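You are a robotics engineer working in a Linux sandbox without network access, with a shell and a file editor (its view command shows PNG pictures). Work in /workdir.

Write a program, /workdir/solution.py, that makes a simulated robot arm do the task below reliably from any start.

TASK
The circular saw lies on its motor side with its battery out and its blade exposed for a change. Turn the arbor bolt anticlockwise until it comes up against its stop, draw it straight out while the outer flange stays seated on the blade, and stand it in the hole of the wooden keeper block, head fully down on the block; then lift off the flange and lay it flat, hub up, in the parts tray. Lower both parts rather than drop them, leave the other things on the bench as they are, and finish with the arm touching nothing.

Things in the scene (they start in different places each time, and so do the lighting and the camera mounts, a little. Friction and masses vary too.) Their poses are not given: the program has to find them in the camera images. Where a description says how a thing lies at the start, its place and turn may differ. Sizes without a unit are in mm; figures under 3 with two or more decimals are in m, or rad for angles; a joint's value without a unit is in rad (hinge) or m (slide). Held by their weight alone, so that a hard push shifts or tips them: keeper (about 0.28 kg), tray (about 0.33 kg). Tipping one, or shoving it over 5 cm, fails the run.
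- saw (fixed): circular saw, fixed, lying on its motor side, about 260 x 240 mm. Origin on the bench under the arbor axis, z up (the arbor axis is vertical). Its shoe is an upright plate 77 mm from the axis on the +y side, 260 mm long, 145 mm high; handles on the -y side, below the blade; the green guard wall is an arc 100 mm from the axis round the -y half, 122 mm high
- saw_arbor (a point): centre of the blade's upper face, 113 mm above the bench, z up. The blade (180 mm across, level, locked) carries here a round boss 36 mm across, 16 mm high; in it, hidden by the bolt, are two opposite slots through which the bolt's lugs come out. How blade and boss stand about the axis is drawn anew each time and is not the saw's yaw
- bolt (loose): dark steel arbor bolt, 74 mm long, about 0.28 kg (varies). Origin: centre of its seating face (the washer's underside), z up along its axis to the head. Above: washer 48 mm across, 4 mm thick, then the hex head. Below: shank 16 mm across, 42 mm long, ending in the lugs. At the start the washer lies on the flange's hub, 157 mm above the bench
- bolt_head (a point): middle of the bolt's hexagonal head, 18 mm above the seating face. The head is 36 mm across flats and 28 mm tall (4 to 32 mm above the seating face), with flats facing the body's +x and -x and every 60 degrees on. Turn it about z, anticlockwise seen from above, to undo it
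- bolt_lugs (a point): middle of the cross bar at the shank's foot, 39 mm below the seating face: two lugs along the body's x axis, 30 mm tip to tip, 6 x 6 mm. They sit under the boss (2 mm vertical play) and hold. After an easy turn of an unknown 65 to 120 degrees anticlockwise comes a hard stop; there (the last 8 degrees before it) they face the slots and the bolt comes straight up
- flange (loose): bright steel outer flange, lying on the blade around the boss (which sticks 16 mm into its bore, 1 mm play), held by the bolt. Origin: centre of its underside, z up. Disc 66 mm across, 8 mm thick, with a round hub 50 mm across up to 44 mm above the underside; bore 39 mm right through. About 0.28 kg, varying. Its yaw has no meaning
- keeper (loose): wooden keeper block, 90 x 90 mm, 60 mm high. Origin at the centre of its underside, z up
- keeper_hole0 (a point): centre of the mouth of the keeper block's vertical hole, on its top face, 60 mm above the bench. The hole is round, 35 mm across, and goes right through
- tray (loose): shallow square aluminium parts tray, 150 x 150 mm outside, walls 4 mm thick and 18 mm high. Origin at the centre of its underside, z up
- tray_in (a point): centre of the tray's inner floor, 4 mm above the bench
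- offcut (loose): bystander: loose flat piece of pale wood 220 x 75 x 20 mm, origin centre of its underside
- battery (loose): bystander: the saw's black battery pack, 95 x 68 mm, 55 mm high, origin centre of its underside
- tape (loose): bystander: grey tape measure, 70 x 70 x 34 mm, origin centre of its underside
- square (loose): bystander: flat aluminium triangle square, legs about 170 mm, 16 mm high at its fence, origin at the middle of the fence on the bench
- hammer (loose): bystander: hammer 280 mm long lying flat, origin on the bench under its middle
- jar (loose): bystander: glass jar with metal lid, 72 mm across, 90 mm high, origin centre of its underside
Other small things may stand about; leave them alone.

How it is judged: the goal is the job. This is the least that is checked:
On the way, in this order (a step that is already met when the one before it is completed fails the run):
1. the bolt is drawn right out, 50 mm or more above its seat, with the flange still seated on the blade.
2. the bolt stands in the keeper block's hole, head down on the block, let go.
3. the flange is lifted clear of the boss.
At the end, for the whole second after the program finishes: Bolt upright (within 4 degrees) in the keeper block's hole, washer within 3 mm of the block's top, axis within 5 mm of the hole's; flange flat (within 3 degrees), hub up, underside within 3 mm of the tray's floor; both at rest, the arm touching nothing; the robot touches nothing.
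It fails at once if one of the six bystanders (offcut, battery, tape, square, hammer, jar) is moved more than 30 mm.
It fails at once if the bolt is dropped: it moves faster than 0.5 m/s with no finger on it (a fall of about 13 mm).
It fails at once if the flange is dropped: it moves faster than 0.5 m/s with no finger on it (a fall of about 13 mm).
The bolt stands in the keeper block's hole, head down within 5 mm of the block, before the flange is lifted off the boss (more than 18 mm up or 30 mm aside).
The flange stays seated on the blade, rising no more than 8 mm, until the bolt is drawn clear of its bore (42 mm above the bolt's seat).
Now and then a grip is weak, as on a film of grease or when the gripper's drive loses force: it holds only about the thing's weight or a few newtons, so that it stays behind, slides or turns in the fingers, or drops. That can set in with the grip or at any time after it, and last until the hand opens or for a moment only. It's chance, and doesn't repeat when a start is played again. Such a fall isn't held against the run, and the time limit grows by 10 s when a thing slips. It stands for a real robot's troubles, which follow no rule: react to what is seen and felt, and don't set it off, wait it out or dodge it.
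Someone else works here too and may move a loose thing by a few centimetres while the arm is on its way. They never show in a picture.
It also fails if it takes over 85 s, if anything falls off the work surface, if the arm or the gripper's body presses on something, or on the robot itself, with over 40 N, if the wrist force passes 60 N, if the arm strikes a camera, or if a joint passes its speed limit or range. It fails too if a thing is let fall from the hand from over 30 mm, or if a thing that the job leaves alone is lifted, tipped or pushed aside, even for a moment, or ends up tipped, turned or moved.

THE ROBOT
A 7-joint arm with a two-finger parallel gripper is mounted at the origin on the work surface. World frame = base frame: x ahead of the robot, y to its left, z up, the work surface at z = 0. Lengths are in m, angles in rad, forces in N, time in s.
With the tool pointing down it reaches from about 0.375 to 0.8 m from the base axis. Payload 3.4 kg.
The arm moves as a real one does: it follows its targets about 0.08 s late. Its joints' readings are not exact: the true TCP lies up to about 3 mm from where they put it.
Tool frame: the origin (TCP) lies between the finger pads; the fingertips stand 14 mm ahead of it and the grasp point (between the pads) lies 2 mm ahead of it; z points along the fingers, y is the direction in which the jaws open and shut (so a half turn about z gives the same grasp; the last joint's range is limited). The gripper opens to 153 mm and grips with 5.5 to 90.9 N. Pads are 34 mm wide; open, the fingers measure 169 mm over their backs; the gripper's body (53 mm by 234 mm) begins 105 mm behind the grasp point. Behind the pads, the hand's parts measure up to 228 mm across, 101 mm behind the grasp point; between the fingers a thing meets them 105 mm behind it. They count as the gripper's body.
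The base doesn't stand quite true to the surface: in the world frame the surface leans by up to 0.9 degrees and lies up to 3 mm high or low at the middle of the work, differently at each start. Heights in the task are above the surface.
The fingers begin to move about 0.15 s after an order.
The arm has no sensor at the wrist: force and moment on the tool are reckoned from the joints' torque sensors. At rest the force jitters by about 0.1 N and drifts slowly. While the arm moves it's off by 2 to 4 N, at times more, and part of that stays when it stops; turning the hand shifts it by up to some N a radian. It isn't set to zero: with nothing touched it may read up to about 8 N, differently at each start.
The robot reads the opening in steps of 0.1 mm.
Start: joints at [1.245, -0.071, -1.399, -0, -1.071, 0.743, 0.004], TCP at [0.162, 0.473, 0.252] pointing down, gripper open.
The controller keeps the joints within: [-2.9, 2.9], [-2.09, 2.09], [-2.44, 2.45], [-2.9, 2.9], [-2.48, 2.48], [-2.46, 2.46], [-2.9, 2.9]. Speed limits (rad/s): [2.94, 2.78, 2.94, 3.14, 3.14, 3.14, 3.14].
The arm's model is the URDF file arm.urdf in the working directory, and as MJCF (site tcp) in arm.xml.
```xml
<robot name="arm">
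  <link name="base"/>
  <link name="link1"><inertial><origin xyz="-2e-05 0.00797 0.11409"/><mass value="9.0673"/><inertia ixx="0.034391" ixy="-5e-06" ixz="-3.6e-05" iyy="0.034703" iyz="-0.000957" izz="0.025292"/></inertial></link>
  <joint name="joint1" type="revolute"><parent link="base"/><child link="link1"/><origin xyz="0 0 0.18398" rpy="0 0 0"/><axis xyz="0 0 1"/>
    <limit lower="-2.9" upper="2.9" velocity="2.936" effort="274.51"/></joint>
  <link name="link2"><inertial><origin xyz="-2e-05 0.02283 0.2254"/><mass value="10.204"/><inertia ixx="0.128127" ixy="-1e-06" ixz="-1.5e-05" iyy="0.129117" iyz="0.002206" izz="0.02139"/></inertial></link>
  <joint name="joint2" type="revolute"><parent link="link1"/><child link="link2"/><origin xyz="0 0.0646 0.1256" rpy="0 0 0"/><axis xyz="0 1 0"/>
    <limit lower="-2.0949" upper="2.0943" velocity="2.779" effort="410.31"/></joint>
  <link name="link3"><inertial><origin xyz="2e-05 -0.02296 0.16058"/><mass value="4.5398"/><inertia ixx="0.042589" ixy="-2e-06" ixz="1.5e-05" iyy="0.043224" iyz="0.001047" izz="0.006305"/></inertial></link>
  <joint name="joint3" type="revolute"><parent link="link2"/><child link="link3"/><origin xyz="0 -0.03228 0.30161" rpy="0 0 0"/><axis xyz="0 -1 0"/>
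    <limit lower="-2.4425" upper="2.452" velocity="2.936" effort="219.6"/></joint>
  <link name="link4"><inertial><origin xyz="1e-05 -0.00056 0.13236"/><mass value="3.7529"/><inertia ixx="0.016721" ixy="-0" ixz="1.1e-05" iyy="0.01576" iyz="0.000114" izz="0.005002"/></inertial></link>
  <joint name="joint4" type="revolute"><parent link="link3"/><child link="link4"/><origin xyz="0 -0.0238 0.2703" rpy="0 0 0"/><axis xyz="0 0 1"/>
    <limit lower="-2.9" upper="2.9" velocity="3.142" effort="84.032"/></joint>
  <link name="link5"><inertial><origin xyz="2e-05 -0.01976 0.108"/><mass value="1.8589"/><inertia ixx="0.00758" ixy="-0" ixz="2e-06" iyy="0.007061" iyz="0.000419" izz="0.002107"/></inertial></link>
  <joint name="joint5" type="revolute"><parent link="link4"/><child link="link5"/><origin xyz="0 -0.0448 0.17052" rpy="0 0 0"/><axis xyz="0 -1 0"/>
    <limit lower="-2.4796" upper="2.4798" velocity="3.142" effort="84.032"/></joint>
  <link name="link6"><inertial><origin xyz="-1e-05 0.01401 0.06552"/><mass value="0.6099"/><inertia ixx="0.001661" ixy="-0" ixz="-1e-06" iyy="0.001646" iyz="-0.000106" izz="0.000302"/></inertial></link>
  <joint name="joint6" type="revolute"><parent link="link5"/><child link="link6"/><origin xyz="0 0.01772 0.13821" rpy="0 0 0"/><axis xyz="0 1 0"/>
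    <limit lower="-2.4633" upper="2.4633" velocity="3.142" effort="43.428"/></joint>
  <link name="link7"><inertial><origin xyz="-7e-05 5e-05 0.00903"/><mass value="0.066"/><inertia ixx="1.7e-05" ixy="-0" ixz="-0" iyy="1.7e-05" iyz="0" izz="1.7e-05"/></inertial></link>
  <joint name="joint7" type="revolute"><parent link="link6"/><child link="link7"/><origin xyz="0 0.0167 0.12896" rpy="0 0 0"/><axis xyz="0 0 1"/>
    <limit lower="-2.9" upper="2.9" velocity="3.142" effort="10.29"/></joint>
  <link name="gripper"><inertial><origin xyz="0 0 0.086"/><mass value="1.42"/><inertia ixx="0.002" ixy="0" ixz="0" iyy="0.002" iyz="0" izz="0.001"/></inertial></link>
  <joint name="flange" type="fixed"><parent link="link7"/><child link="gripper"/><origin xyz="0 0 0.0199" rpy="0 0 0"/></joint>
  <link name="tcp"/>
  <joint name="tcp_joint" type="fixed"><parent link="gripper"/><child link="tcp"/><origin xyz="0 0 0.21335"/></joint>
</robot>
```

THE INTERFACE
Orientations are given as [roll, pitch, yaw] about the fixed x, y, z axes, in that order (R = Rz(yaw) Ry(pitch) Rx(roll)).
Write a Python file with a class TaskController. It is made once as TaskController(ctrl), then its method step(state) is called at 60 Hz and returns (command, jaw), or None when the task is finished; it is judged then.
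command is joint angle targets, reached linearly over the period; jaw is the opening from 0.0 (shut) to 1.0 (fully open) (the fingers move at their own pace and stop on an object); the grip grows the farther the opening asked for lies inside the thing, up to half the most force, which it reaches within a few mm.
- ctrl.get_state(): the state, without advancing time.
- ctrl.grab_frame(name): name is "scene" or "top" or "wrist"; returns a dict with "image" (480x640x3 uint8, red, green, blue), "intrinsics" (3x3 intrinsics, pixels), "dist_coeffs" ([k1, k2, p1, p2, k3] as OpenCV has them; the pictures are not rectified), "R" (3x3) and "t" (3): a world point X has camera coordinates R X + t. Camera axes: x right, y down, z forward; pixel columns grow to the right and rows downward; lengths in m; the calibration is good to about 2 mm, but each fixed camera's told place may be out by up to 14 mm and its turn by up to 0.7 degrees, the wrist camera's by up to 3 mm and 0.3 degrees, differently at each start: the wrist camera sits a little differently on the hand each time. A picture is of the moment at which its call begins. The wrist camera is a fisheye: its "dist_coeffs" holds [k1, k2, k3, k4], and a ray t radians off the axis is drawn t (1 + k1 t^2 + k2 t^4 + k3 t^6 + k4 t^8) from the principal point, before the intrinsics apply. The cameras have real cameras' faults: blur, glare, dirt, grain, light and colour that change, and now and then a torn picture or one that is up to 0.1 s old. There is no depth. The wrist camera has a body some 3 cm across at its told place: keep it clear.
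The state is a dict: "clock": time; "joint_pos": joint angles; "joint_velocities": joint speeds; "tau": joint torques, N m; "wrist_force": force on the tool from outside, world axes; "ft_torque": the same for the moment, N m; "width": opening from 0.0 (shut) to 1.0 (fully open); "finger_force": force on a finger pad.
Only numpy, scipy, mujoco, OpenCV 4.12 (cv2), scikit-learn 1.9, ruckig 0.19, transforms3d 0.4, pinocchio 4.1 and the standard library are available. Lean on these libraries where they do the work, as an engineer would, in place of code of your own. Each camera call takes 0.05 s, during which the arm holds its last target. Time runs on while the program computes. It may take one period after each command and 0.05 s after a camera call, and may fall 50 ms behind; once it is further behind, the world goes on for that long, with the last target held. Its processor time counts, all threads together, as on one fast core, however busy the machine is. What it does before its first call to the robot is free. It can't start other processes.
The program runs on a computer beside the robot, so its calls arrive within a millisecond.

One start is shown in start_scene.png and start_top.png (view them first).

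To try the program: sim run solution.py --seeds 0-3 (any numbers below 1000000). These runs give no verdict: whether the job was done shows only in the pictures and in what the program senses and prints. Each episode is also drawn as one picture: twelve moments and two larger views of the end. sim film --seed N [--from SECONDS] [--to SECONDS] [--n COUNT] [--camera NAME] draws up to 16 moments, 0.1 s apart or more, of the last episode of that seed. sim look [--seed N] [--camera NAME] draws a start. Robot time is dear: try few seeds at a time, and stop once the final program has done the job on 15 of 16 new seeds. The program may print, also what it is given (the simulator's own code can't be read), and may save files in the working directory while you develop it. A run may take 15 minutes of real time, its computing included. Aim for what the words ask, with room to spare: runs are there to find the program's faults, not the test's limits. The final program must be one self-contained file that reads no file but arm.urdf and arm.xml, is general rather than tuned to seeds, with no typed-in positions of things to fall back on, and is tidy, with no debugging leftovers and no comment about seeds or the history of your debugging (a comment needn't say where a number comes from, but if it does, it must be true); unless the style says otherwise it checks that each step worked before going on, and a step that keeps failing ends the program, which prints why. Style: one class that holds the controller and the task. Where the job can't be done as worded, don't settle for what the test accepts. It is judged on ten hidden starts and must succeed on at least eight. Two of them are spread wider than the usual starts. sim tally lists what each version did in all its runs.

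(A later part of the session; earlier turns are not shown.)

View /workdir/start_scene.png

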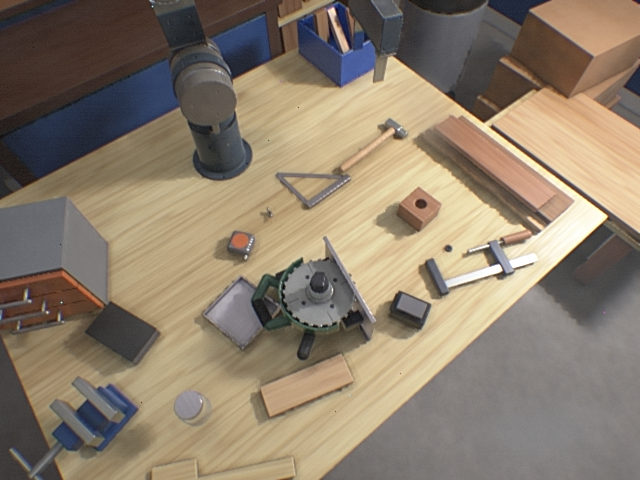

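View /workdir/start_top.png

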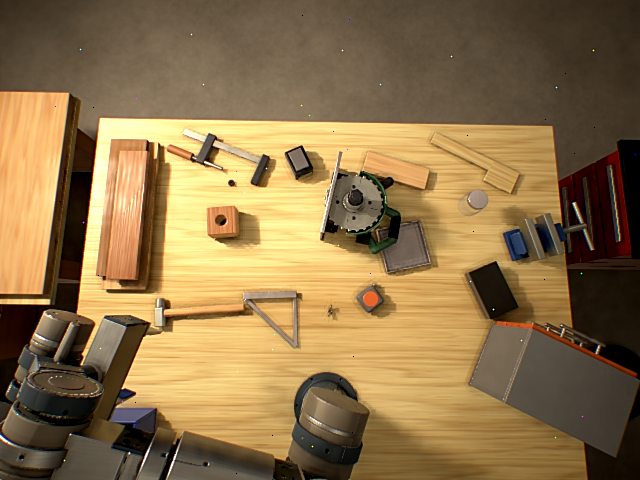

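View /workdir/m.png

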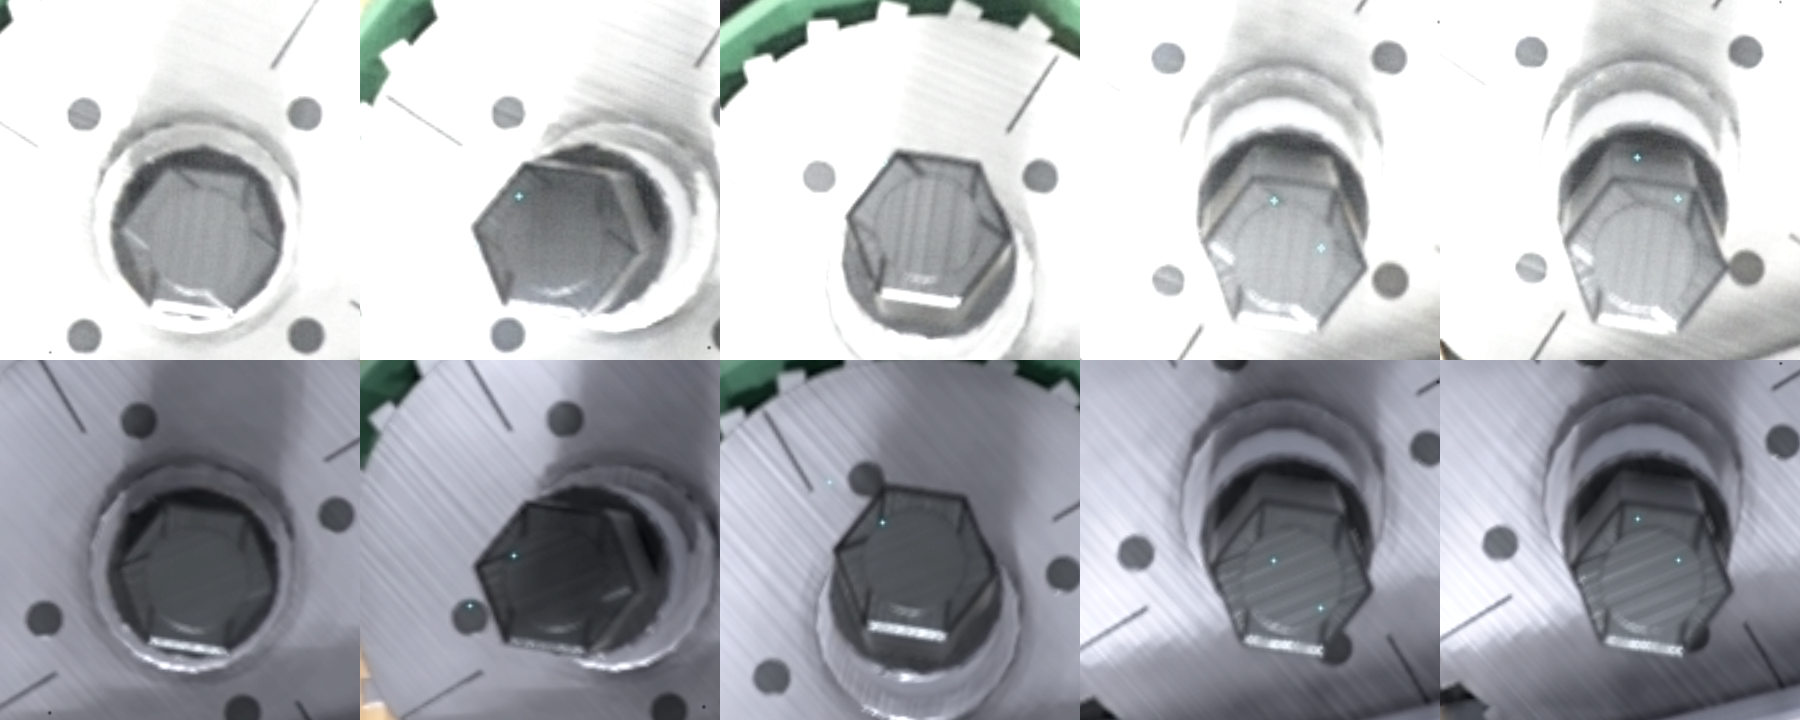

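```bash
cd /workdir; cat > solution.py <<'E'
"""Take the arbor bolt and the outer flange off a circular saw and put them away."""
from collections import deque

import cv2
import mujoco
import numpy as np
import ruckig
from scipy.optimize import least_squares
from scipy.spatial.transform import Rotation


class TaskController:
    """Controller and task. A pose is [x, y, z, yaw]; the hand always points down.

    The task is a generator that yields once per control period.
    """

    DT = 1 / 60
    LAG_STEPS = 6
    STROKE = 0.153

    # Heights above the bench.
    BLADE_Z, SEAT_Z, KEEPER_Z, TRAY_RIM_Z, TRAY_FLOOR_Z = 0.113, 0.157, 0.060, 0.018, 0.004
    # Heights of the TCP above the origin of the part that it holds.
    BOLT_GRIP, FLANGE_GRIP = 0.023, 0.030
    BOLT_LENGTH = 0.042
    HEAD_WIDTH, HUB_WIDTH = 0.036, 0.050
    SURVEY_Z, TRAVEL_Z = 0.40, 0.265
    WORK_AREA = np.array([[0.22, -0.58], [0.90, 0.58]])

    # Turn after which a thing's outline repeats, and the height of its main edges.
    PERIOD = {"saw": 2 * np.pi, "keeper": np.pi / 2, "tray": np.pi / 2, "bolt": np.pi / 3, "flange": 0.0}
    EDGE_HEIGHT = {"saw": 0.113, "keeper": 0.060, "tray": 0.018, "bolt": 0.031, "flange": 0.044}

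    def __init__(self, ctrl):
        cv2.setNumThreads(1)
        self.model = mujoco.MjModel.from_xml_path("arm.xml")
        self.data = mujoco.MjData(self.model)
        self.ctrl = ctrl
        self.state = ctrl.get_state()
        self.q = np.array(self.state["joint_pos"])
        self.wrist_bend = self.q[4] + self.q[5]
        self.pose = self._tcp()
        self.recent = deque([self.q], self.LAG_STEPS)
        self.trim = np.zeros(7)
        self.trimming = False
        self.forces = deque([self.state["wrist_force"]], 3)
        self.jaw = 1.0
        self.held = None
        self.camera_shift = np.zeros(3)
        self.task = self._task()

    def step(self, state):
        self.state = state
        self.forces.append(state["wrist_force"])
        try:
            next(self.task)
        except StopIteration:
            return None
        except RuntimeError as why:
            print(f"Stopped at {state['clock']:.1f} s: {why}")
            return None
        if self.trimming:
            self.trim = np.clip(self.trim + 4 * self.DT * (self.recent[0] - state["joint_pos"]), -0.008, 0.008)
        else:
            self.trim *= 1.0
        self.q = self._ik(self.pose)
        self.recent.append(self.q)
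        return self.q + self.trim, self.jaw

    # ---------------------------------------------------------------- task

    def _task(self):
        yield from self._survey()
        yield from self._measure_bolt()
        yield from self._retry("draw the bolt", self._draw_bolt, 4)
        yield from self._retry("stand the bolt in the keeper", self._stand_bolt, 4)
        yield from self._retry("lift the flange", self._lift_flange, 4)
        yield from self._retry("lay the flange in the tray", self._lay_flange, 3)

    def _retry(self, what, attempt, tries):
        """Run a step, which returns None or what went wrong, until it works."""
        for _ in range(tries):
            fault = yield from attempt()
            if fault is None:
                return
            print(f"{self.state['clock']:.1f} s, trying to {what}: {fault}")
        raise RuntimeError(f"could not {what}: {fault}")

    def _survey(self):
        views = []
        for y in (0.22, 0.0, -0.22):
            yield from self._move([0.50, y, self.SURVEY_Z, 0.0])
            views.append((yield from self._look()))
        self.saw, a = self._search(views, "saw", 0.0, self.WORK_AREA, 0.003, np.radians(np.arange(-60, 61, 8)))
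        self.keeper, b = self._search(views, "keeper", 0.0, self.WORK_AREA, 0.003)
        self.tray, c = self._search(views, "tray", 0.0, self.WORK_AREA, 0.003)
        print("survey", self.saw, a, self.keeper, b, self.tray, c)

    def _measure_bolt(self):
        guess = np.r_[self.saw[:2], self.SEAT_Z, 0.0]
        views, found = [], []
        for yaw, back in ((0.0, 0.075), (1.2, 0.0), (-1.5, 0.0)):
            yield from self._move(self._behind(guess, 0.245, yaw, back))
            views.append((yield from self._look()))
            guess, s = self._search(views[-1:], "bolt", self.SEAT_Z, self._around(guess, 0.02), 0.001)
            found.append(guess)
            print("bolt view", guess, s)
        self.bolt, quality = self._fit(views, "bolt", np.r_[np.mean(found, 0)[:3], found[-1][3]], calibrate=True)
        print("bolt", self.bolt, quality, self.camera_shift)
        self.arbor = self.bolt[:3] - [0, 0, self.SEAT_Z - self.BLADE_Z]

    def _draw_bolt(self):
        yaw = self._nearest(self.bolt[3] + np.pi / 2, -1.3, np.pi / 3)
        yield from self._grip(np.r_[self.bolt[:2], self.bolt[2] + self.BOLT_GRIP, yaw], self.HEAD_WIDTH)
        tare = self._force()
        twist0 = self.state["ft_torque"][2]
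        rate = 0.0
        while twist0 - self.state["ft_torque"][2] < 0.5 and self.pose[3] - yaw < np.radians(135):
            rate = min(rate + 3 * self.DT, 0.5)
            self.pose[3] += rate * self.DT
            self._comply(tare, [1, 1, 1])
            yield
        stop = self._tcp()[3]
        print("stop", np.degrees(stop - yaw))
        for k in range(20):
            self.pose[3] += (stop - np.radians(4) - self.pose[3]) * 0.2
            self._comply(tare, [1, 1, 1])
            yield
        hit = yield from self._slide(self.pose[2] + 0.05, 0.03, 20, tare)
        print("draw", hit)
        self.held = self.HEAD_WIDTH
        yield from self._move(np.r_[self.pose[:2], self.TRAVEL_Z, self.pose[3]])

    def _stand_bolt(self):
        yield from self._move(self._behind(self.keeper, self.TRAVEL_Z, 0.0, 0.065))
        yield from self._move(self._behind(self.keeper, 0.18, 0.0, 0.065))
        view = yield from self._look()
        pose, s = self._search([view], "keeper", 0.0, self._around(self.keeper, 0.08), 0.0015)
        self.keeper, quality = self._fit([view], "keeper", pose)
        print("keeper", self.keeper, s, quality)
        yield from self._move(self._behind(self.keeper, 0.155, 0.0, 0.0))
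        view2 = yield from self._look()
        print("keeper2", self._fit([view2], "keeper", self.keeper), self._fit([view, view2], "keeper", self.keeper))
        yield from self._move(np.r_[self.keeper[:2], 0.135, 0.0])
        yield from self._settle()
        hit = yield from self._slide(0.07, 0.015, 7)
        print("seat", hit, self._tcp())
        yield from self._release(self.HEAD_WIDTH)
        yield from self._move(np.r_[self.pose[:2], 0.15, 0.0])
        view = yield from self._look()
        pose, s = self._search([view], "bolt", self.keeper[2] + 0.06, self._around(self.keeper, 0.02), 0.001)
        print("in keeper", s, self._fit([view], "bolt", pose), self._fit([view], "keeper", self.keeper))
        yield from self._move(np.r_[self.pose[:2], self.TRAVEL_Z, 0.0])

    def _lift_flange(self):
        yaw = self._nearest(self.saw[3] + np.pi / 2, 0.0, np.pi)
        yield from self._move(np.r_[self.arbor[:2], self.TRAVEL_Z, yaw])
        yield from self._move(np.r_[self.arbor[:2], 0.20, yaw])
        view = yield from self._look()
        print("flange", self._fit([view], "flange", np.r_[self.arbor, 0]))
        yield from self._grip(np.r_[self.arbor[:2], self.arbor[2] + self.FLANGE_GRIP, yaw], self.HUB_WIDTH)
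        hit = yield from self._slide(self.pose[2] + 0.025, 0.03, 20, self._force())
        self.held = self.HUB_WIDTH
        yield from self._move(np.r_[self.pose[:2], 0.22, yaw])

    def _lay_flange(self):
        yaw = self.pose[3]
        yield from self._move(self._behind(self.tray, 0.22, yaw, 0.06))
        view = yield from self._look()
        pose, s = self._search([view], "tray", 0.0, self._around(self.tray, 0.08), 0.002)
        self.tray, quality = self._fit([view], "tray", pose)
        print("tray", self.tray, s, quality)
        yield from self._move(np.r_[self.tray[:2], 0.22, yaw])
        yield from self._move(np.r_[self.tray[:2], 0.06, yaw])
        hit = yield from self._slide(0.02, 0.015, 7)
        print("floor", hit, self._tcp())
        yield from self._release(self.HUB_WIDTH)
        yield from self._move(np.r_[self.pose[:2], 0.12, yaw])
        view = yield from self._look()
        pose, s = self._search([view], "flange", 0.004, self._around(self.tray, 0.05), 0.001)
        print("in tray", s, self._fit([view], "flange", pose))

    # ---------------------------------------------------------------- motion

    def _fk(self, q):
        self.data.qpos[:] = q
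        mujoco.mj_kinematics(self.model, self.data)
        return self.data.site_xpos[0].copy(), self.data.site_xmat[0].reshape(3, 3).copy()

    def _tcp(self):
        """The hand's pose as the joints tell it. At yaw 0 the wrist camera is on the +x side."""
        position, rotation = self._fk(self.state["joint_pos"])
        return np.r_[position, np.arctan2(-rotation[1, 0], -rotation[0, 0])]

    def _ik(self, pose):
        """Joint angles for a pose; the spare freedom keeps the wrist's bend as at the start."""
        wanted = Rotation.from_euler("xyz", [0, np.pi, pose[3]]).as_matrix()
        q = self.q.copy()
        jacobian = np.zeros((7, 7))
        jacobian[6, 4:6] = 1
        for _ in range(2):
            position, rotation = self._fk(q)
            mujoco.mj_comPos(self.model, self.data)
            mujoco.mj_jacSite(self.model, self.data, jacobian[:3], jacobian[3:6], 0)
            error = np.r_[pose[:3] - position, Rotation.from_matrix(wanted @ rotation.T).as_rotvec(),
                          self.wrist_bend - q[4] - q[5]]
            q += np.linalg.solve(jacobian.T @ jacobian + 1e-5 * np.eye(7), jacobian.T @ error)
        return q

    def _force(self):
        return np.mean(self.forces, 0)

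    def _width(self):
        return self.state["width"] * self.STROKE

    def _wait(self, seconds):
        for _ in range(round(seconds / self.DT)):
            yield

    def _move(self, goal, speed=0.45):
        plan, path = ruckig.InputParameter(4), ruckig.Trajectory(4)
        plan.current_position, plan.target_position = list(self.pose), list(goal)
        plan.max_velocity = [speed] * 3 + [2.0]
        plan.max_acceleration = [1.2] * 3 + [6.0]
        plan.max_jerk = [10.0] * 3 + [40.0]
        plan.synchronization = ruckig.Synchronization.Phase
        ruckig.Ruckig(4).calculate(plan, path)
        for t in np.arange(0, path.duration, self.DT):
            self.pose = np.array(path.at_time(min(t + self.DT, path.duration))[0])
            self.trim *= 0.95
            yield

    def _settle(self):
        """Trim out the error that the joints' friction leaves."""
        yield from self._wait(0.15)
        self.trimming = True
        for _ in range(90):
            if np.linalg.norm((self._tcp() - self.pose)[:2]) < 0.0003:
                break
            yield
        self.trimming = False

    def _comply(self, tare, axes):
        """Give way to contact forces beyond what the force estimate is off by anyway."""
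        force = (self._force() - tare) * axes
        size = np.linalg.norm(force)
        if size > 4:
            self.pose[:3] += force / size * min(0.0004 * (size - 4), 0.012) * self.DT

    def _slide(self, z, speed, limit, tare=None):
        """Move straight up or down to z, giving way sideways. True if something resists on the way."""
        tare = self._force() if tare is None else tare
        way = np.sign(z - self.pose[2])
        while way * (z - self.pose[2]) > 0:
            if way * (tare - self._force())[2] > limit:
                self.pose[2] -= way * speed * 0.1
                return True
            self.pose[2] += way * speed * self.DT
            self._comply(tare, [1, 1, 0])
            yield
        return False

    def _grip(self, pose, width):
        self.jaw = (width + 0.026) / self.STROKE
        yield from self._move(np.r_[pose[:2], self.pose[2], pose[3]])
        yield from self._move(pose, 0.15)
        yield from self._settle()
        tare = self._force()
        for k in range(60):
            self.jaw = max(self.jaw - 0.05 * self.DT / self.STROKE, (width - 0.012) / self.STROKE)
            self._comply(tare, [1, 1, 0])
            yield
        print("grip", self._width(), self.state["finger_force"], self._force() - tare)

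    def _release(self, width):
        yield from self._wait(0.2)
        self.held = None
        self.jaw = (width + 0.026) / self.STROKE
        yield from self._wait(0.6)

    @staticmethod
    def _behind(thing, z, yaw, distance):
        """Hand pose that has a thing at some distance on the camera's side."""
        return np.r_[thing[:2] - distance * np.array([np.cos(yaw), np.sin(yaw)]), z, yaw]

    @staticmethod
    def _nearest(angle, wish, period):
        return angle + period * np.round((wish - angle) / period)

    @staticmethod
    def _around(thing, radius):
        return np.array([thing[:2] - radius, thing[:2] + radius])

    # ---------------------------------------------------------------- vision

    def _look(self):
        """A wrist picture at standstill: the median of three, against grain and torn pictures."""
        yield from self._wait(0.25)
        frames = [self.ctrl.grab_frame("wrist") for _ in range(3)]
        a, b, c = (frame["image"] for frame in frames)
        image = np.maximum(np.minimum(a, b), np.minimum(np.maximum(a, b), c))
        view = dict(frames[1], image=image, hand=self._fk(self.state["joint_pos"]), width=self._width(), held=self.held)
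        view["log"] = np.log(cv2.GaussianBlur(image.astype(np.float32), (0, 0), 0.8) + 20)
        view["eye"] = -view["R"].T @ view["t"]
        return view

    def _project(self, view, points, shift=None):
        """World points to fisheye pixels."""
        ray = points @ view["R"].T + view["t"] + (self.camera_shift if shift is None else shift)
        radius = np.hypot(ray[..., 0], ray[..., 1]) + 1e-12
        angle = np.arctan2(radius, ray[..., 2])
        bent = angle * np.polyval(np.r_[view["dist_coeffs"][3::-1], 1], angle ** 2)
        matrix = view["intrinsics"]
        return ray[..., :2] * (bent / radius)[..., None] * matrix.diagonal()[:2] + matrix[:2, 2]

    def _visible(self, view, points, pixels):
        """Which points are in the picture and hidden neither by the hand nor by what it holds."""
        position, rotation = view["hand"]
        eye, rays = (view["eye"] - position) @ rotation, (points - view["eye"]) @ rotation
        at_tips = eye + rays * ((0.014 - eye[2]) / rays[..., 2:])
        x, y = at_tips[..., 0], np.abs(at_tips[..., 1])
        hidden = (x > 0.035) | ((x > -0.023) & (y > view["width"] / 2 - 0.003))
        if view["held"]:
            hidden |= (x > -0.042) & (y < 0.036)
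        return ~hidden & (pixels > 3).all(-1) & (pixels < [636, 476]).all(-1)

    @staticmethod
    def _ring(radius, z, count, sides=0):
        """Points and outward normals on a circle, or on a regular polygon with that inner radius."""
        if sides:
            angle = np.repeat(np.arange(sides) * 2 * np.pi / sides, count)
            along = np.tile(np.linspace(-0.85, 0.85, count), sides) * radius * np.tan(np.pi / sides)
        else:
            angle, along = np.arange(count) * 2 * np.pi / count, 0.0
        c, s = np.cos(angle), np.sin(angle)
        return np.c_[radius * c - along * s, radius * s + along * c, z + 0 * c, c, s, 0 * c]

    def _outline(self, kind, pose, eye):
        """A thing's edges as seen from eye, in its own frame: rows of point, normal, darker-inside flag."""
        eye = Rotation.from_euler("z", -pose[3]).apply(eye - pose[:3])

        def off_axis(edges, z):
            """Where the lines of sight to these edges cross the height z."""
            return (eye + (edges[:, :3] - eye) * ((z - eye[2]) / (edges[:, 2:3] - eye[2])))[:, :2]

        if kind == "saw":
            guard = self._ring(0.100, 0.122, 80)
            shoe = np.array([[x, 0.077, 0.145, 0, 1, 0] for x in np.linspace(-0.11, 0.11, 40)])
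            parts = [(self._ring(0.087, 0.113, 80), 0), (guard[guard[:, 1] < 0], 0), (shoe, 0),
                     (self._ring(0.022, 0.175, 30), 0)]
        elif kind == "keeper":
            parts = [(self._ring(0.045, 0.060, 20, 4), 0), (self._ring(0.0175, 0.060, 48), 0)]
        elif kind == "tray":
            parts = [(self._ring(0.074, 0.018, 30, 4), 0)]
        elif kind == "flange":
            disc = self._ring(0.033, 0.008, 48)
            disc = disc[np.linalg.norm(off_axis(disc, 0.044), axis=1) > 0.027]
            parts = [(self._ring(0.025, 0.044, 48), 0), (self._ring(0.0195, 0.044, 48), 0), (disc, 0)]
        else:
            head, washer = self._ring(0.018, 0.031, 10, 6), self._ring(0.024, 0.003, 60)
            free = np.linalg.norm(off_axis(head, 0.003), axis=1) > 0.025
            washer = washer[np.linalg.norm(off_axis(washer, 0.031), axis=1) > 0.021]
            parts = [(head[free], 1), (head[~free], 0), (washer, 1)]
        return np.vstack([np.c_[edges, np.full(len(edges), flag)] for edges, flag in parts])

    @staticmethod
    def _place(edges, pose):
        c, s = np.cos(pose[3]), np.sin(pose[3])
        turn = np.array([[c, s, 0], [-s, c, 0], [0, 0, 1]])
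        return edges[:, :3] @ turn + pose[:3], edges[:, 3:6] @ turn

    def _edge_field(self, view, z, corner, shape, cell):
        """The picture's edges laid on the plane z, as doubled directions of saturating strength."""
        x, y = np.meshgrid(*(corner[i] + cell * np.arange(shape[i]) for i in (0, 1)))
        points = np.dstack([x, y, np.full_like(x, z)])
        pixels = self._project(view, points)
        seen = self._visible(view, points, pixels)
        image = cv2.remap(view["log"], pixels.astype(np.float32), None, cv2.INTER_LINEAR,
                          borderMode=cv2.BORDER_REPLICATE)
        gx, gy = cv2.Sobel(image, -1, 1, 0), cv2.Sobel(image, -1, 0, 1)
        xx, yy, xy = (np.einsum("ijk,ijk->ij", a, b) for a, b in ((gx, gx), (gy, gy), (gx, gy)))
        texture = np.median((xx + yy)[seen]) if seen.any() else 0.0
        weight = seen / (xx + yy + 8 * texture + 0.02)
        return cv2.GaussianBlur(np.dstack([(xx - yy) * weight, 2 * xy * weight]), (0, 0), 0.8), seen

    def _search(self, views, kind, z, area, cell, yaws=None):
        """Best match of a thing's outline over an area and all turns: its pose and a score up to 1."""
        if yaws is None:
            yaws = np.arange(0, self.PERIOD[kind] + 1e-6, np.radians(5))
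        plane = z + self.EDGE_HEIGHT[kind]
        centre = area.mean(0)
        eye = views[0]["eye"] if len(views) == 1 else np.r_[centre, views[0]["eye"][2]]
        patterns = []
        for yaw in yaws:
            pose = np.r_[centre, z, yaw]
            points, normals = self._place(self._outline(kind, pose, eye), pose)
            flat = eye + (points - eye) * ((plane - eye[2]) / (points[:, 2:] - eye[2]))
            patterns.append((np.round((flat[:, :2] - centre) / cell).astype(int),
                             2 * np.arctan2(normals[:, 1], normals[:, 0])))
        half = max(np.abs(cells).max() for cells, _ in patterns)
        shape = np.round((area[1] - area[0]) / cell).astype(int) + 2 * half + 1
        fields, seen = zip(*(self._edge_field(view, plane, area[0] - half * cell, shape, cell) for view in views))
        field = (sum(fields) / np.maximum(sum(seen), 1)[..., None]).astype(np.float32)
        best = (None, -1.0)
        for yaw, (cells, angle) in zip(yaws, patterns):
            template = np.zeros((2 * half + 1, 2 * half + 1, 2), np.float32)
            np.add.at(template, (cells[:, 1] + half, cells[:, 0] + half), np.c_[np.cos(angle), np.sin(angle)])
            _, score, _, at = cv2.minMaxLoc(cv2.matchTemplate(field, template / len(angle), cv2.TM_CCORR))
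            if score > best[1]:
                best = (np.r_[area[0] + cell * np.array(at), z, yaw], score)
        return best

    def _trace(self, view, kind, pose, shift, reach):
        """Find the picture's edge within reach of each outline point."""
        edges = self._outline(kind, pose, view["eye"])
        points, normals = self._place(edges, pose)
        seen = self._visible(view, points, self._project(view, points, shift))
        edges, points, normals = edges[seen], points[seen], normals[seen]
        if not len(edges):
            return edges, np.zeros((0, 2)), np.zeros((0, 2)), np.zeros(0)
        steps = np.arange(-reach - 0.0006, reach + 0.00061, 0.00015)
        pixels = self._project(view, points[:, None] + steps[:, None] * normals[:, None], shift)
        profile = cv2.remap(view["log"], pixels.astype(np.float32), None, cv2.INTER_CUBIC,
                            borderMode=cv2.BORDER_REPLICATE)
        rise = profile[:, 8:] - profile[:, :-8]
        strength = np.where(edges[:, 6:] > 0, rise.mean(2), np.sqrt((rise ** 2).mean(2)))
        at = (strength * np.exp(-0.5 * (steps[4:-4] / reach) ** 2)).argmax(1)
        rows = np.arange(len(at))
        tangent = self._project(view, points + 0.001 * np.cross(normals, [0, 0, 1]), shift) \
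            - self._project(view, points, shift)
        across = tangent[:, ::-1] * [1, -1] / np.linalg.norm(tangent, axis=1, keepdims=True)
        return edges, pixels[rows, at + 4], across, np.clip(strength[rows, at] / 0.12, 0, 1)

    def _fit(self, views, kind, pose, calibrate=False):
        """Fit a thing's outline to the pictures: its pose and the share of the outline that was found.

        With calibrate, pictures taken at different turns of the hand also give the camera's true place.
        """
        start = np.r_[pose, self.camera_shift[:2]]
        spread = np.array([0.02, 0.02, 0.003, 1.0] + [0.005 if calibrate else 1e-6] * 2)

        def misses(p):
            return np.concatenate([
                ((self._project(view, self._place(edges, p)[0], np.r_[p[4:], 0]) - found) * across).sum(1)
                for view, (edges, found, across, _) in zip(views, traces)])

        p = start
        for reach in ((0.005, 0.003) if calibrate else ()) + (0.003, 0.0018, 0.0018):
            traces = [self._trace(view, kind, p[:4], np.r_[p[4:], 0], reach) for view in views]
            weight = np.concatenate([trace[3] for trace in traces])
            p = least_squares(lambda p: np.r_[misses(p) * weight, (p - start) / spread], p, loss="soft_l1",
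                              f_scale=0.5, x_scale=[1, 1, 1, 50, 1, 1], max_nfev=10).x
        if calibrate:
            self.camera_shift = np.r_[p[4:], 0]
        return p[:4], np.mean((np.abs(misses(p)) < 1.2) & (weight > 0.4)) if len(weight) else 0.0
E
cat > dev/wrap.py <<'E'

_Base = TaskController
import pickle, zlib, sys
np.set_printoptions(precision=4, suppress=True, linewidth=200)
class TaskController(_Base):
    def __init__(s, ctrl):
        s.L=[]; s.V=[]; s.F=[]
        super().__init__(ctrl)
        s.key='%08x'%zlib.crc32(np.asarray(s.state['wrist_force']).tobytes()); print('key',s.key)
    def _look(s,*a,**k):
        v=yield from super()._look(*a,**k); v['clock']=s.state['clock']; s.V.append(v); return v
    def _fit(s,views,kind,pose,**k):
        r=super()._fit(views,kind,pose,**k); s.F.append(([[i for i,w in enumerate(s.V) if w is v][0] for v in views],kind,r,s.camera_shift.copy(),np.array(pose)))
        if VERBOSE: print('   %.1f fit'%s.state['clock'],kind,len(views),r[0],'q=%.2f'%r[1], s.camera_shift if k else '')
        return r
    def _search(s,views,kind,*a,**k):
        r=super()._search(views,kind,*a,**k)
        if VERBOSE: print('   %.1f search'%s.state['clock'],kind,len(views),r[0],'s=%.2f'%r[1])
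        return r
    def dump(s):
        pickle.dump(dict(L=np.array(s.L),V=[{k:x for k,x in v.items() if k!='log'} for v in s.V],F=s.F),open('data/r_%s.pkl'%s.key,'wb'))
    def step(s,st):
        try: r=super().step(st)
        except Exception: s.dump(); raise
        s.L.append(np.r_[st['clock'],s.pose,s._tcp(),st['wrist_force'],st['ft_torque'],s._width(),st['finger_force'],s.jaw*.153,st['tau'][6]])
        if r is None or (len(s.L)%600==0): s.dump()
        return r
VERBOSE=False
E
cat > dev/plot.py <<'E'
import sys,pickle,numpy as np,cv2
D=pickle.load(open(f'data/r_{sys.argv[1]}.pkl','rb')); L=D['L']
if len(sys.argv)>2: L=L[(L[:,0]>float(sys.argv[2]))&(L[:,0]<float(sys.argv[3]))]
t=L[:,0]; W=1500;H=170; out=[]
for name,Y in (('z',L[:,[3,7]]*1e3),('yaw',np.degrees(L[:,[4,8]])),('err xy',np.clip((L[:,5:7]-L[:,1:3])*1e3,-4,4)),('F',L[:,9:12]),('Mz',np.c_[L[:,14],L[:,18]]),('width/ff/jaw',np.c_[np.minimum(L[:,15]*1e3,80),L[:,16],np.minimum(L[:,17]*1e3,80)])):
    im=np.full((H,W,3),255,'uint8'); lo,hi=Y.min(),Y.max()+1e-6; X=60+(t-t[0])/(t[-1]-t[0])*(W-70)
    for s in range(int(t[0])+1,int(t[-1])+1):
        x=int(np.interp(s,t,X)); cv2.line(im,(x,0),(x,H),(225,)*3); cv2.putText(im,str(s),(x,H-2),0,.35,(0,0,0))
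    for v in np.linspace(lo,hi,5):
        y=int(H-15-(v-lo)/(hi-lo)*(H-30)); cv2.line(im,(60,y),(W,y),(225,)*3); cv2.putText(im,'%.2f'%v,(0,y),0,.4,(0,0,0))
    for k in range(Y.shape[1]): cv2.polylines(im,[np.c_[X,H-15-(Y[:,k]-lo)/(hi-lo)*(H-30)].astype('int32')],False,[(0,0,220),(0,150,0),(220,0,0)][k],1,16)
    cv2.putText(im,name,(70,12),0,.5,(0,0,0)); out.append(im)
cv2.imwrite('m.png',np.vstack(out))
E
cat > dev/ov.py <<'E'
import sys,pickle,numpy as np,cv2
sys.path.insert(0,'.'); from solution import TaskController as T
D=pickle.load(open(f'data/r_{sys.argv[1]}.pkl','rb')); s=T.__new__(T); ims={}
for idx,kind,(p,q),sh,_ in D['F']:
    for i in idx:
        v=D['V'][i]; im=ims.setdefault(i,cv2.resize(v['image'][...,::-1],None,fx=1.5,fy=1.5,interpolation=cv2.INTER_CUBIC))
        P=s._place(s._outline(kind,p,v['eye']),p)[0]; U=s._project(v,P,sh)
        for u in U[s._visible(v,P,U)]: cv2.circle(im,tuple(np.round(u*1.5+.25).astype(int)),1,(0,0,255) if kind!='keeper' else (0,255,0),-1)
        cv2.putText(im,'%d t=%.1f'%(i,v['clock']),(250,20),0,.6,(255,0,0),2)
I=[ims[i][:540,240:720] for i in sorted(ims)]
while len(I)%4: I.append(I[0]*0)
cv2.imwrite('m2.png',np.vstack([np.hstack(I[k:k+4]) for k in range(0,len(I),4)]))
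E
cat > dev/run.sh <<'E'
cd /workdir; cat solution.py dev/wrap.py > dev/t.py; [ -n "$2" ] && echo "VERBOSE=True" >> dev/t.py; sim run dev/t.py --seeds $1
E
sh dev/run.sh 10
```

```text
seed 10: ran (40.52 s, 0.62 s of it while the program computed)
  peaks (forces smoothed over 0.04 s; joint_speed as a share of its limit): {'wrist_N': 27.4, 'joint_speed': 0.83}
  printed:
    key b2d2a19e
    survey [ 0.649   0.056   0.     -0.2094] 0.394989550113678 [0.538  0.332  0.     0.3491] 0.6308183073997498 [ 0.436  -0.214   0.      0.2618] 0.66816645860672
    bolt view [0.649  0.054  0.157  0.6981] 0.6529844403266907
    bolt view [0.648  0.05   0.157  0.6981] 0.6610454320907593
    bolt view [0.652  0.052  0.157  0.6981] 0.5451089143753052
    bolt [0.6508 0.0506 0.1537 0.6889] 0.7838709677419354 [-0.0023  0.0025  0.    ]
    grip 0.035863440156965326 45.4396366482365 [ 0.1859 -0.7057  3.6594]
    stop 57.42816324156948
    draw True
    keeper [ 0.5402  0.3297 -0.0023  0.4058] 0.6107019186019897 0.6371681415929203
    keeper2 (array([0.5437, 0.3297, 0.0002, 0.4124]), np.float64(0.96875)) (array([ 0.5402,  0.3292, -0.0012,  0.4041]), np.float64(0.6971830985915493))
    seat True [ 0.5398  0.3294  0.0814 -0.0002]
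    in keeper 0.5691812038421631 (array([0.5403, 0.3292, 0.0568, 0.5314]), np.float64(0.8631578947368421)) (array([0.5432, 0.3288, 0.006 , 0.437 ]), np.float64(0.45535714285714285))
    flange (array([ 0.6504,  0.0515,  0.1108, -0.1831]), np.float64(0.76))
    grip 0.049056062786134724 45.40904075691287 [-2.141   0.3313  0.6019]
    tray [ 0.4288 -0.2189 -0.0092  0.275 ] 0.550805926322937 1.0
    floor True [ 0.4289 -0.2189  0.0332  1.3613]
    in tray 0.41827160120010376 (array([ 0.4287, -0.218 ,  0.0039,  0.1722]), np.float64(0.5714285714285714))
seed 10 drawn, picture: /workdir/pics/film_8_10.png
1 run
```

```bash
cd /workdir; python dev/plot.py b2d2a19e 10 41; python dev/ov.py b2d2a19e
```

View /workdir/m.png

View /workdir/m2.png

View /workdir/pics/film_8_10.png

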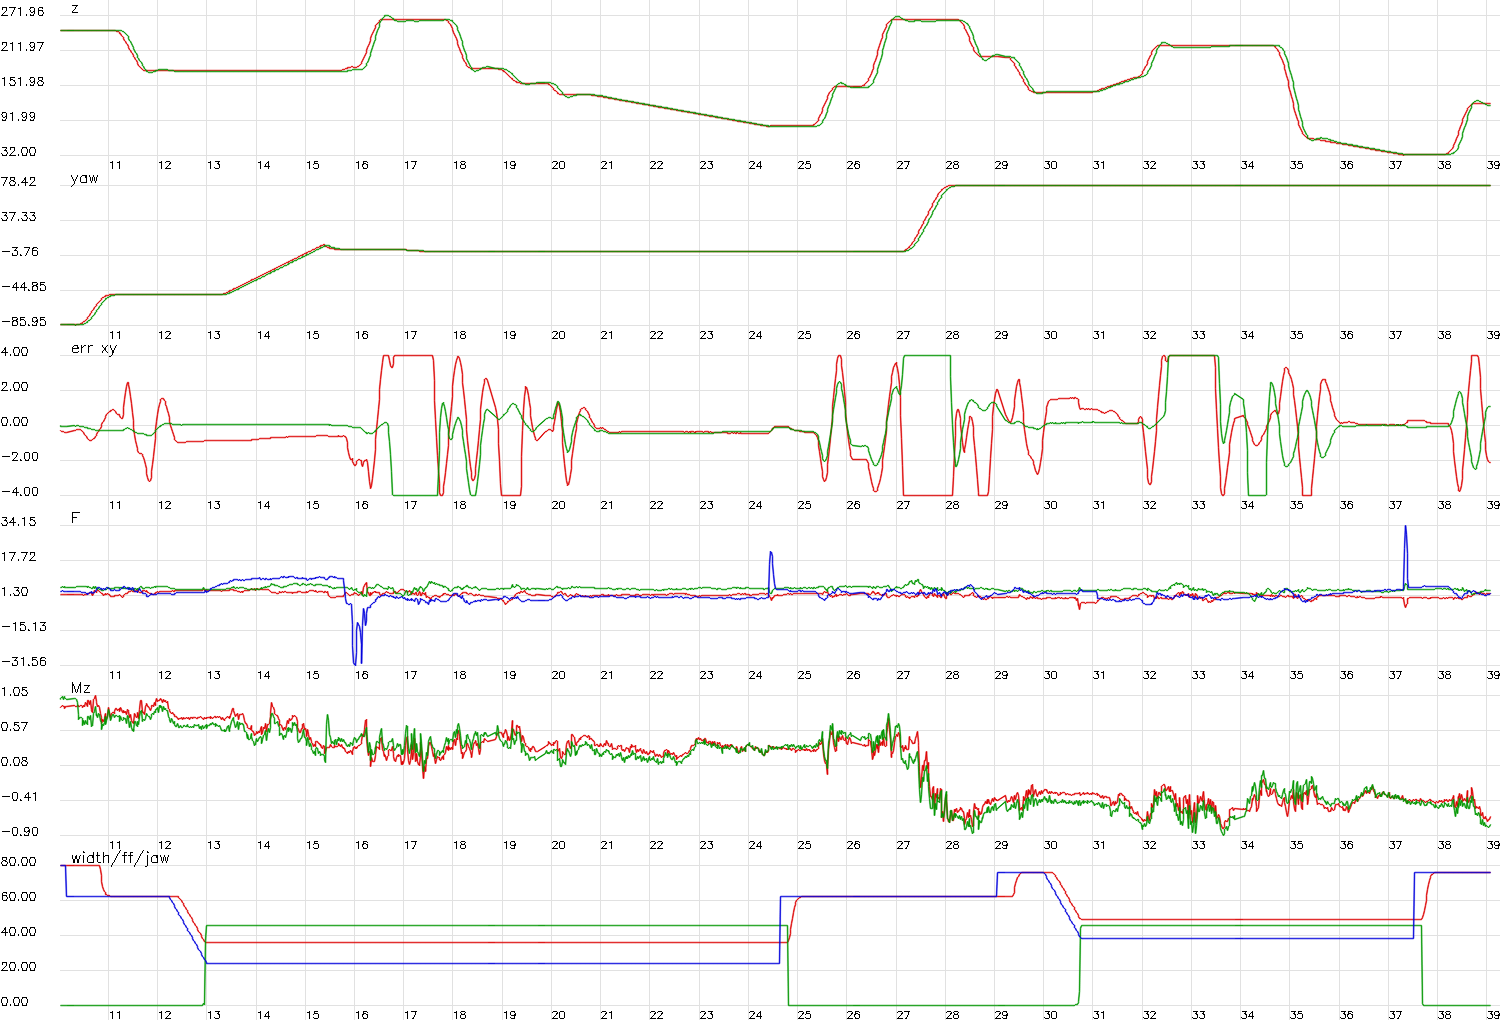

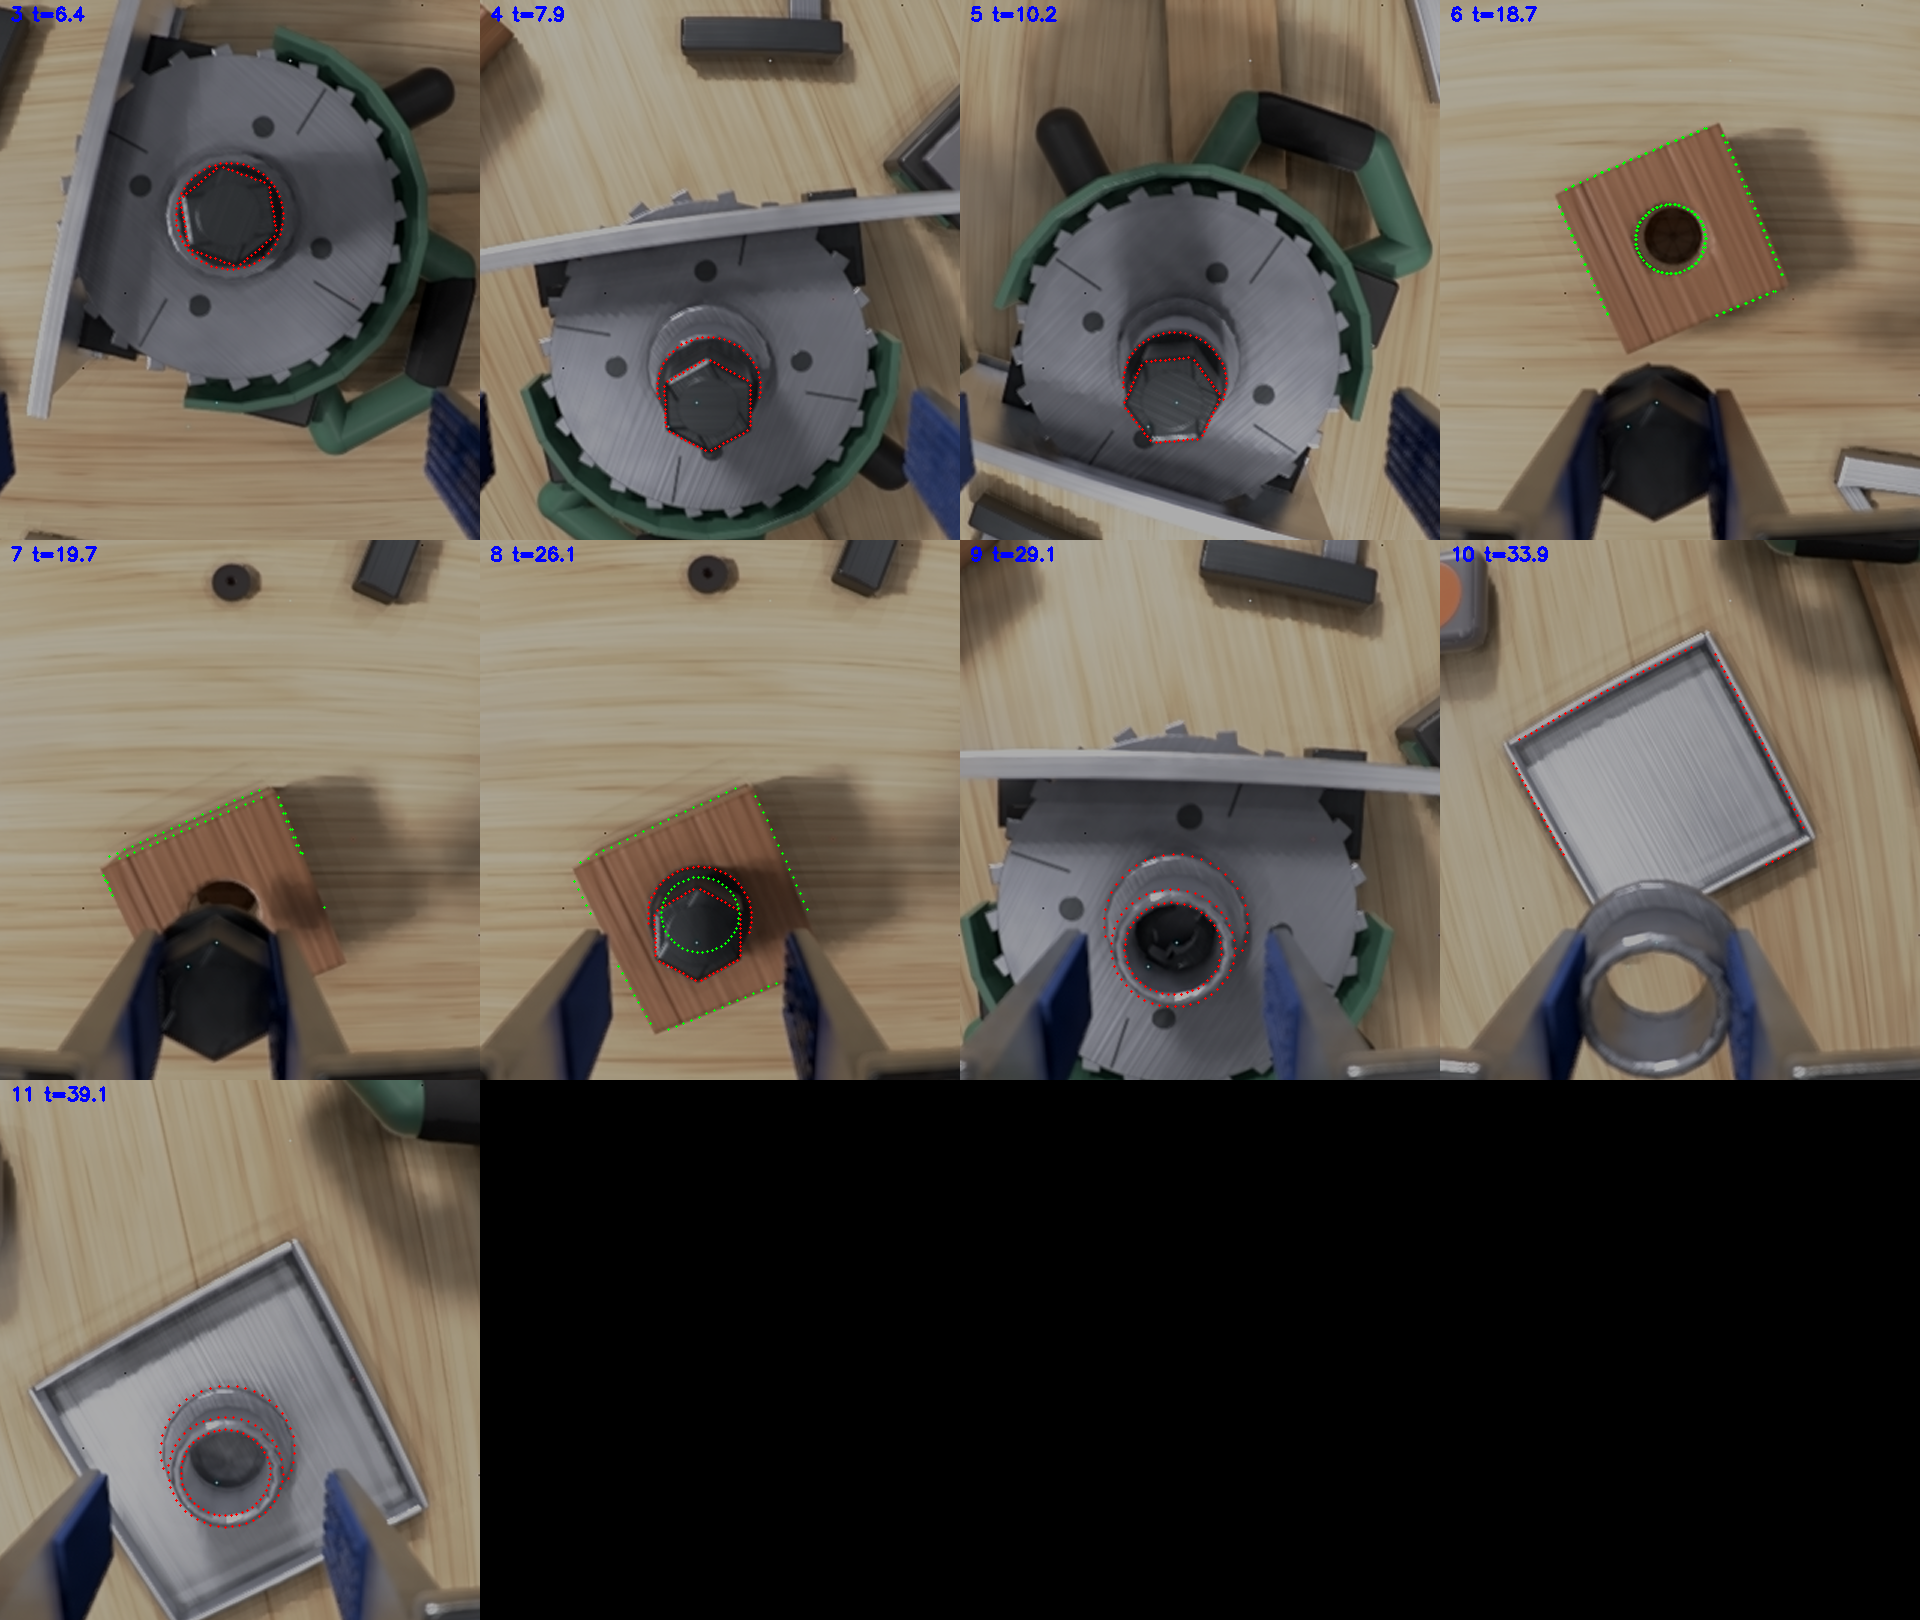

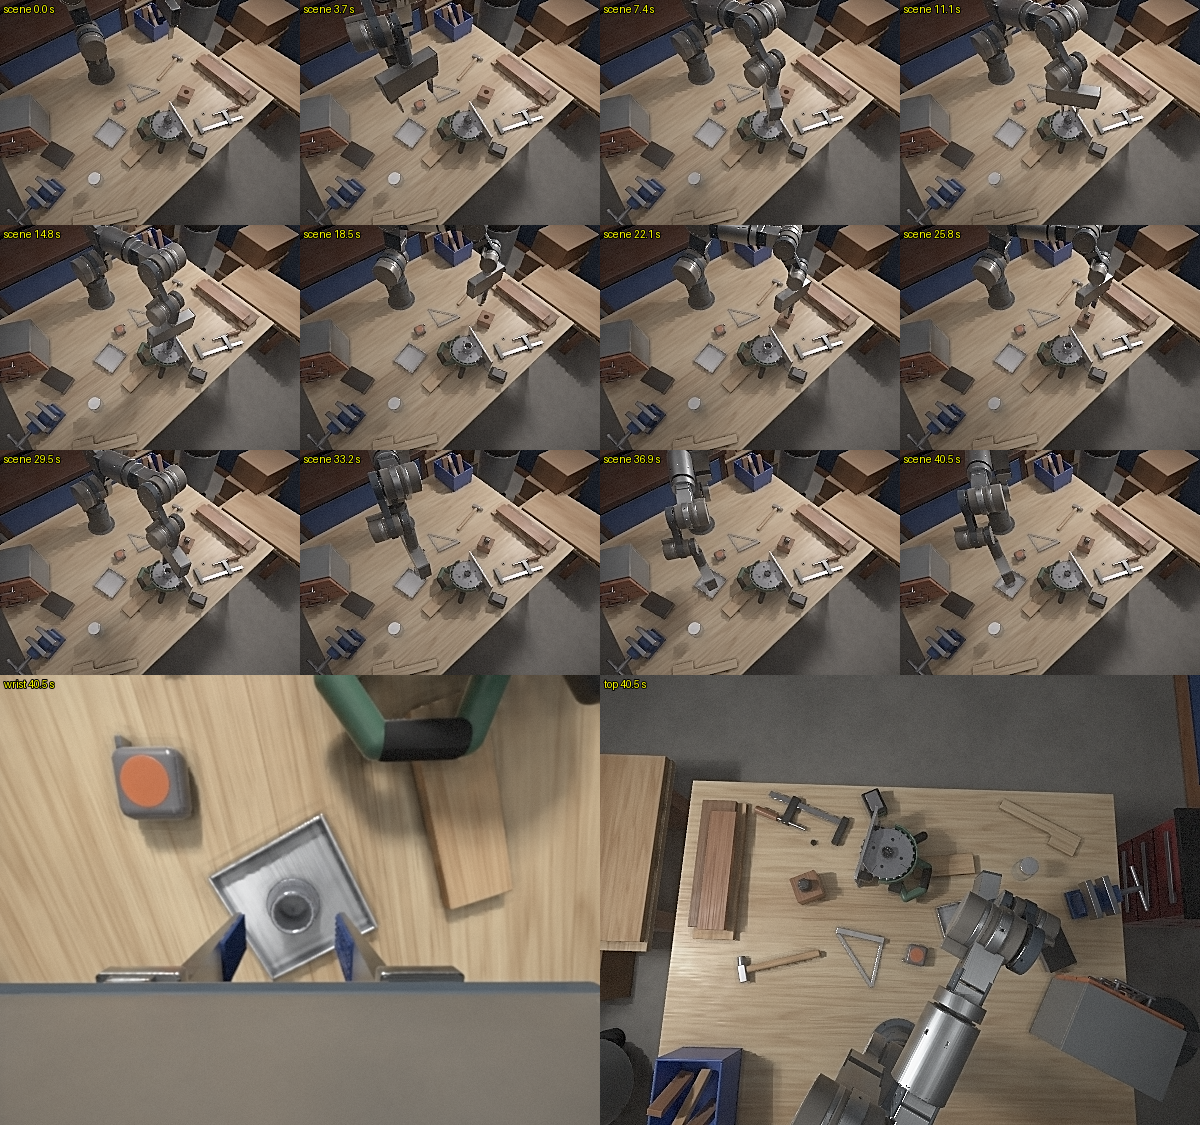

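```bash
cd /workdir; cat > dev/id.py <<'E'
import sys,pickle,numpy as np
sys.path.insert(0,'.'); from solution import TaskController as T
import mujoco
from scipy import signal,optimize
L=pickle.load(open('data/r_b2d2a19e.pkl','rb'))['L']
class C:
    def get_state(s): return dict(joint_pos=np.array([1.245,-.071,-1.399,0,-1.071,.743,.004]),wrist_force=np.zeros(3))
s=T(C()); Q=[];M=[]
for r in L: s.q=s._ik(r[1:5]); Q.append(s.q); M.append(s._ik(r[5:9]))
t=np.arange(L[0,0],L[-1,0],1/60)
Q=np.array(Q);M=np.array(M)
for j in (0,1,2,4,6):
    idx=np.searchsorted(L[:,0],t+1e-6)-1; u=Q[idx,j]-Q[0,j]; y=np.interp(t,L[:,0],M[:,j])-Q[0,j]
    def sim(p):
        w,z,b,d=p; return np.interp(t-d,t,signal.lsim(([b,w*w],[1,2*z*w,w*w]),u,t-t[0])[1])
    r=optimize.least_squares(lambda p:sim(p)-y,[12,.5,10,.08]); print(j,r.x,np.std(r.fun),np.std(np.interp(t-.1,t,u)-y))
E
python dev/id.py
```

```text
0 [15.12385876  0.50296892  3.30763364  0.02958379] 0.00099545383017774 0.0052951297297981256
1 [12.20548512  0.80849742 18.29455498  0.0568057 ] 0.005829297468322108 0.007901026136175899
2 [13.20299614  0.30443311  8.4471678   0.07359806] 0.007906502600836274 0.012993958634923645
4 [14.25528282  0.31685694  3.12164563  0.04916891] 0.0016680752168261941 0.002938033204630711
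6 [3.48816312e+01 1.03112829e+00 2.58636850e+00 2.49839541e-02] 0.0002504198179943795 0.011968403758995667
```

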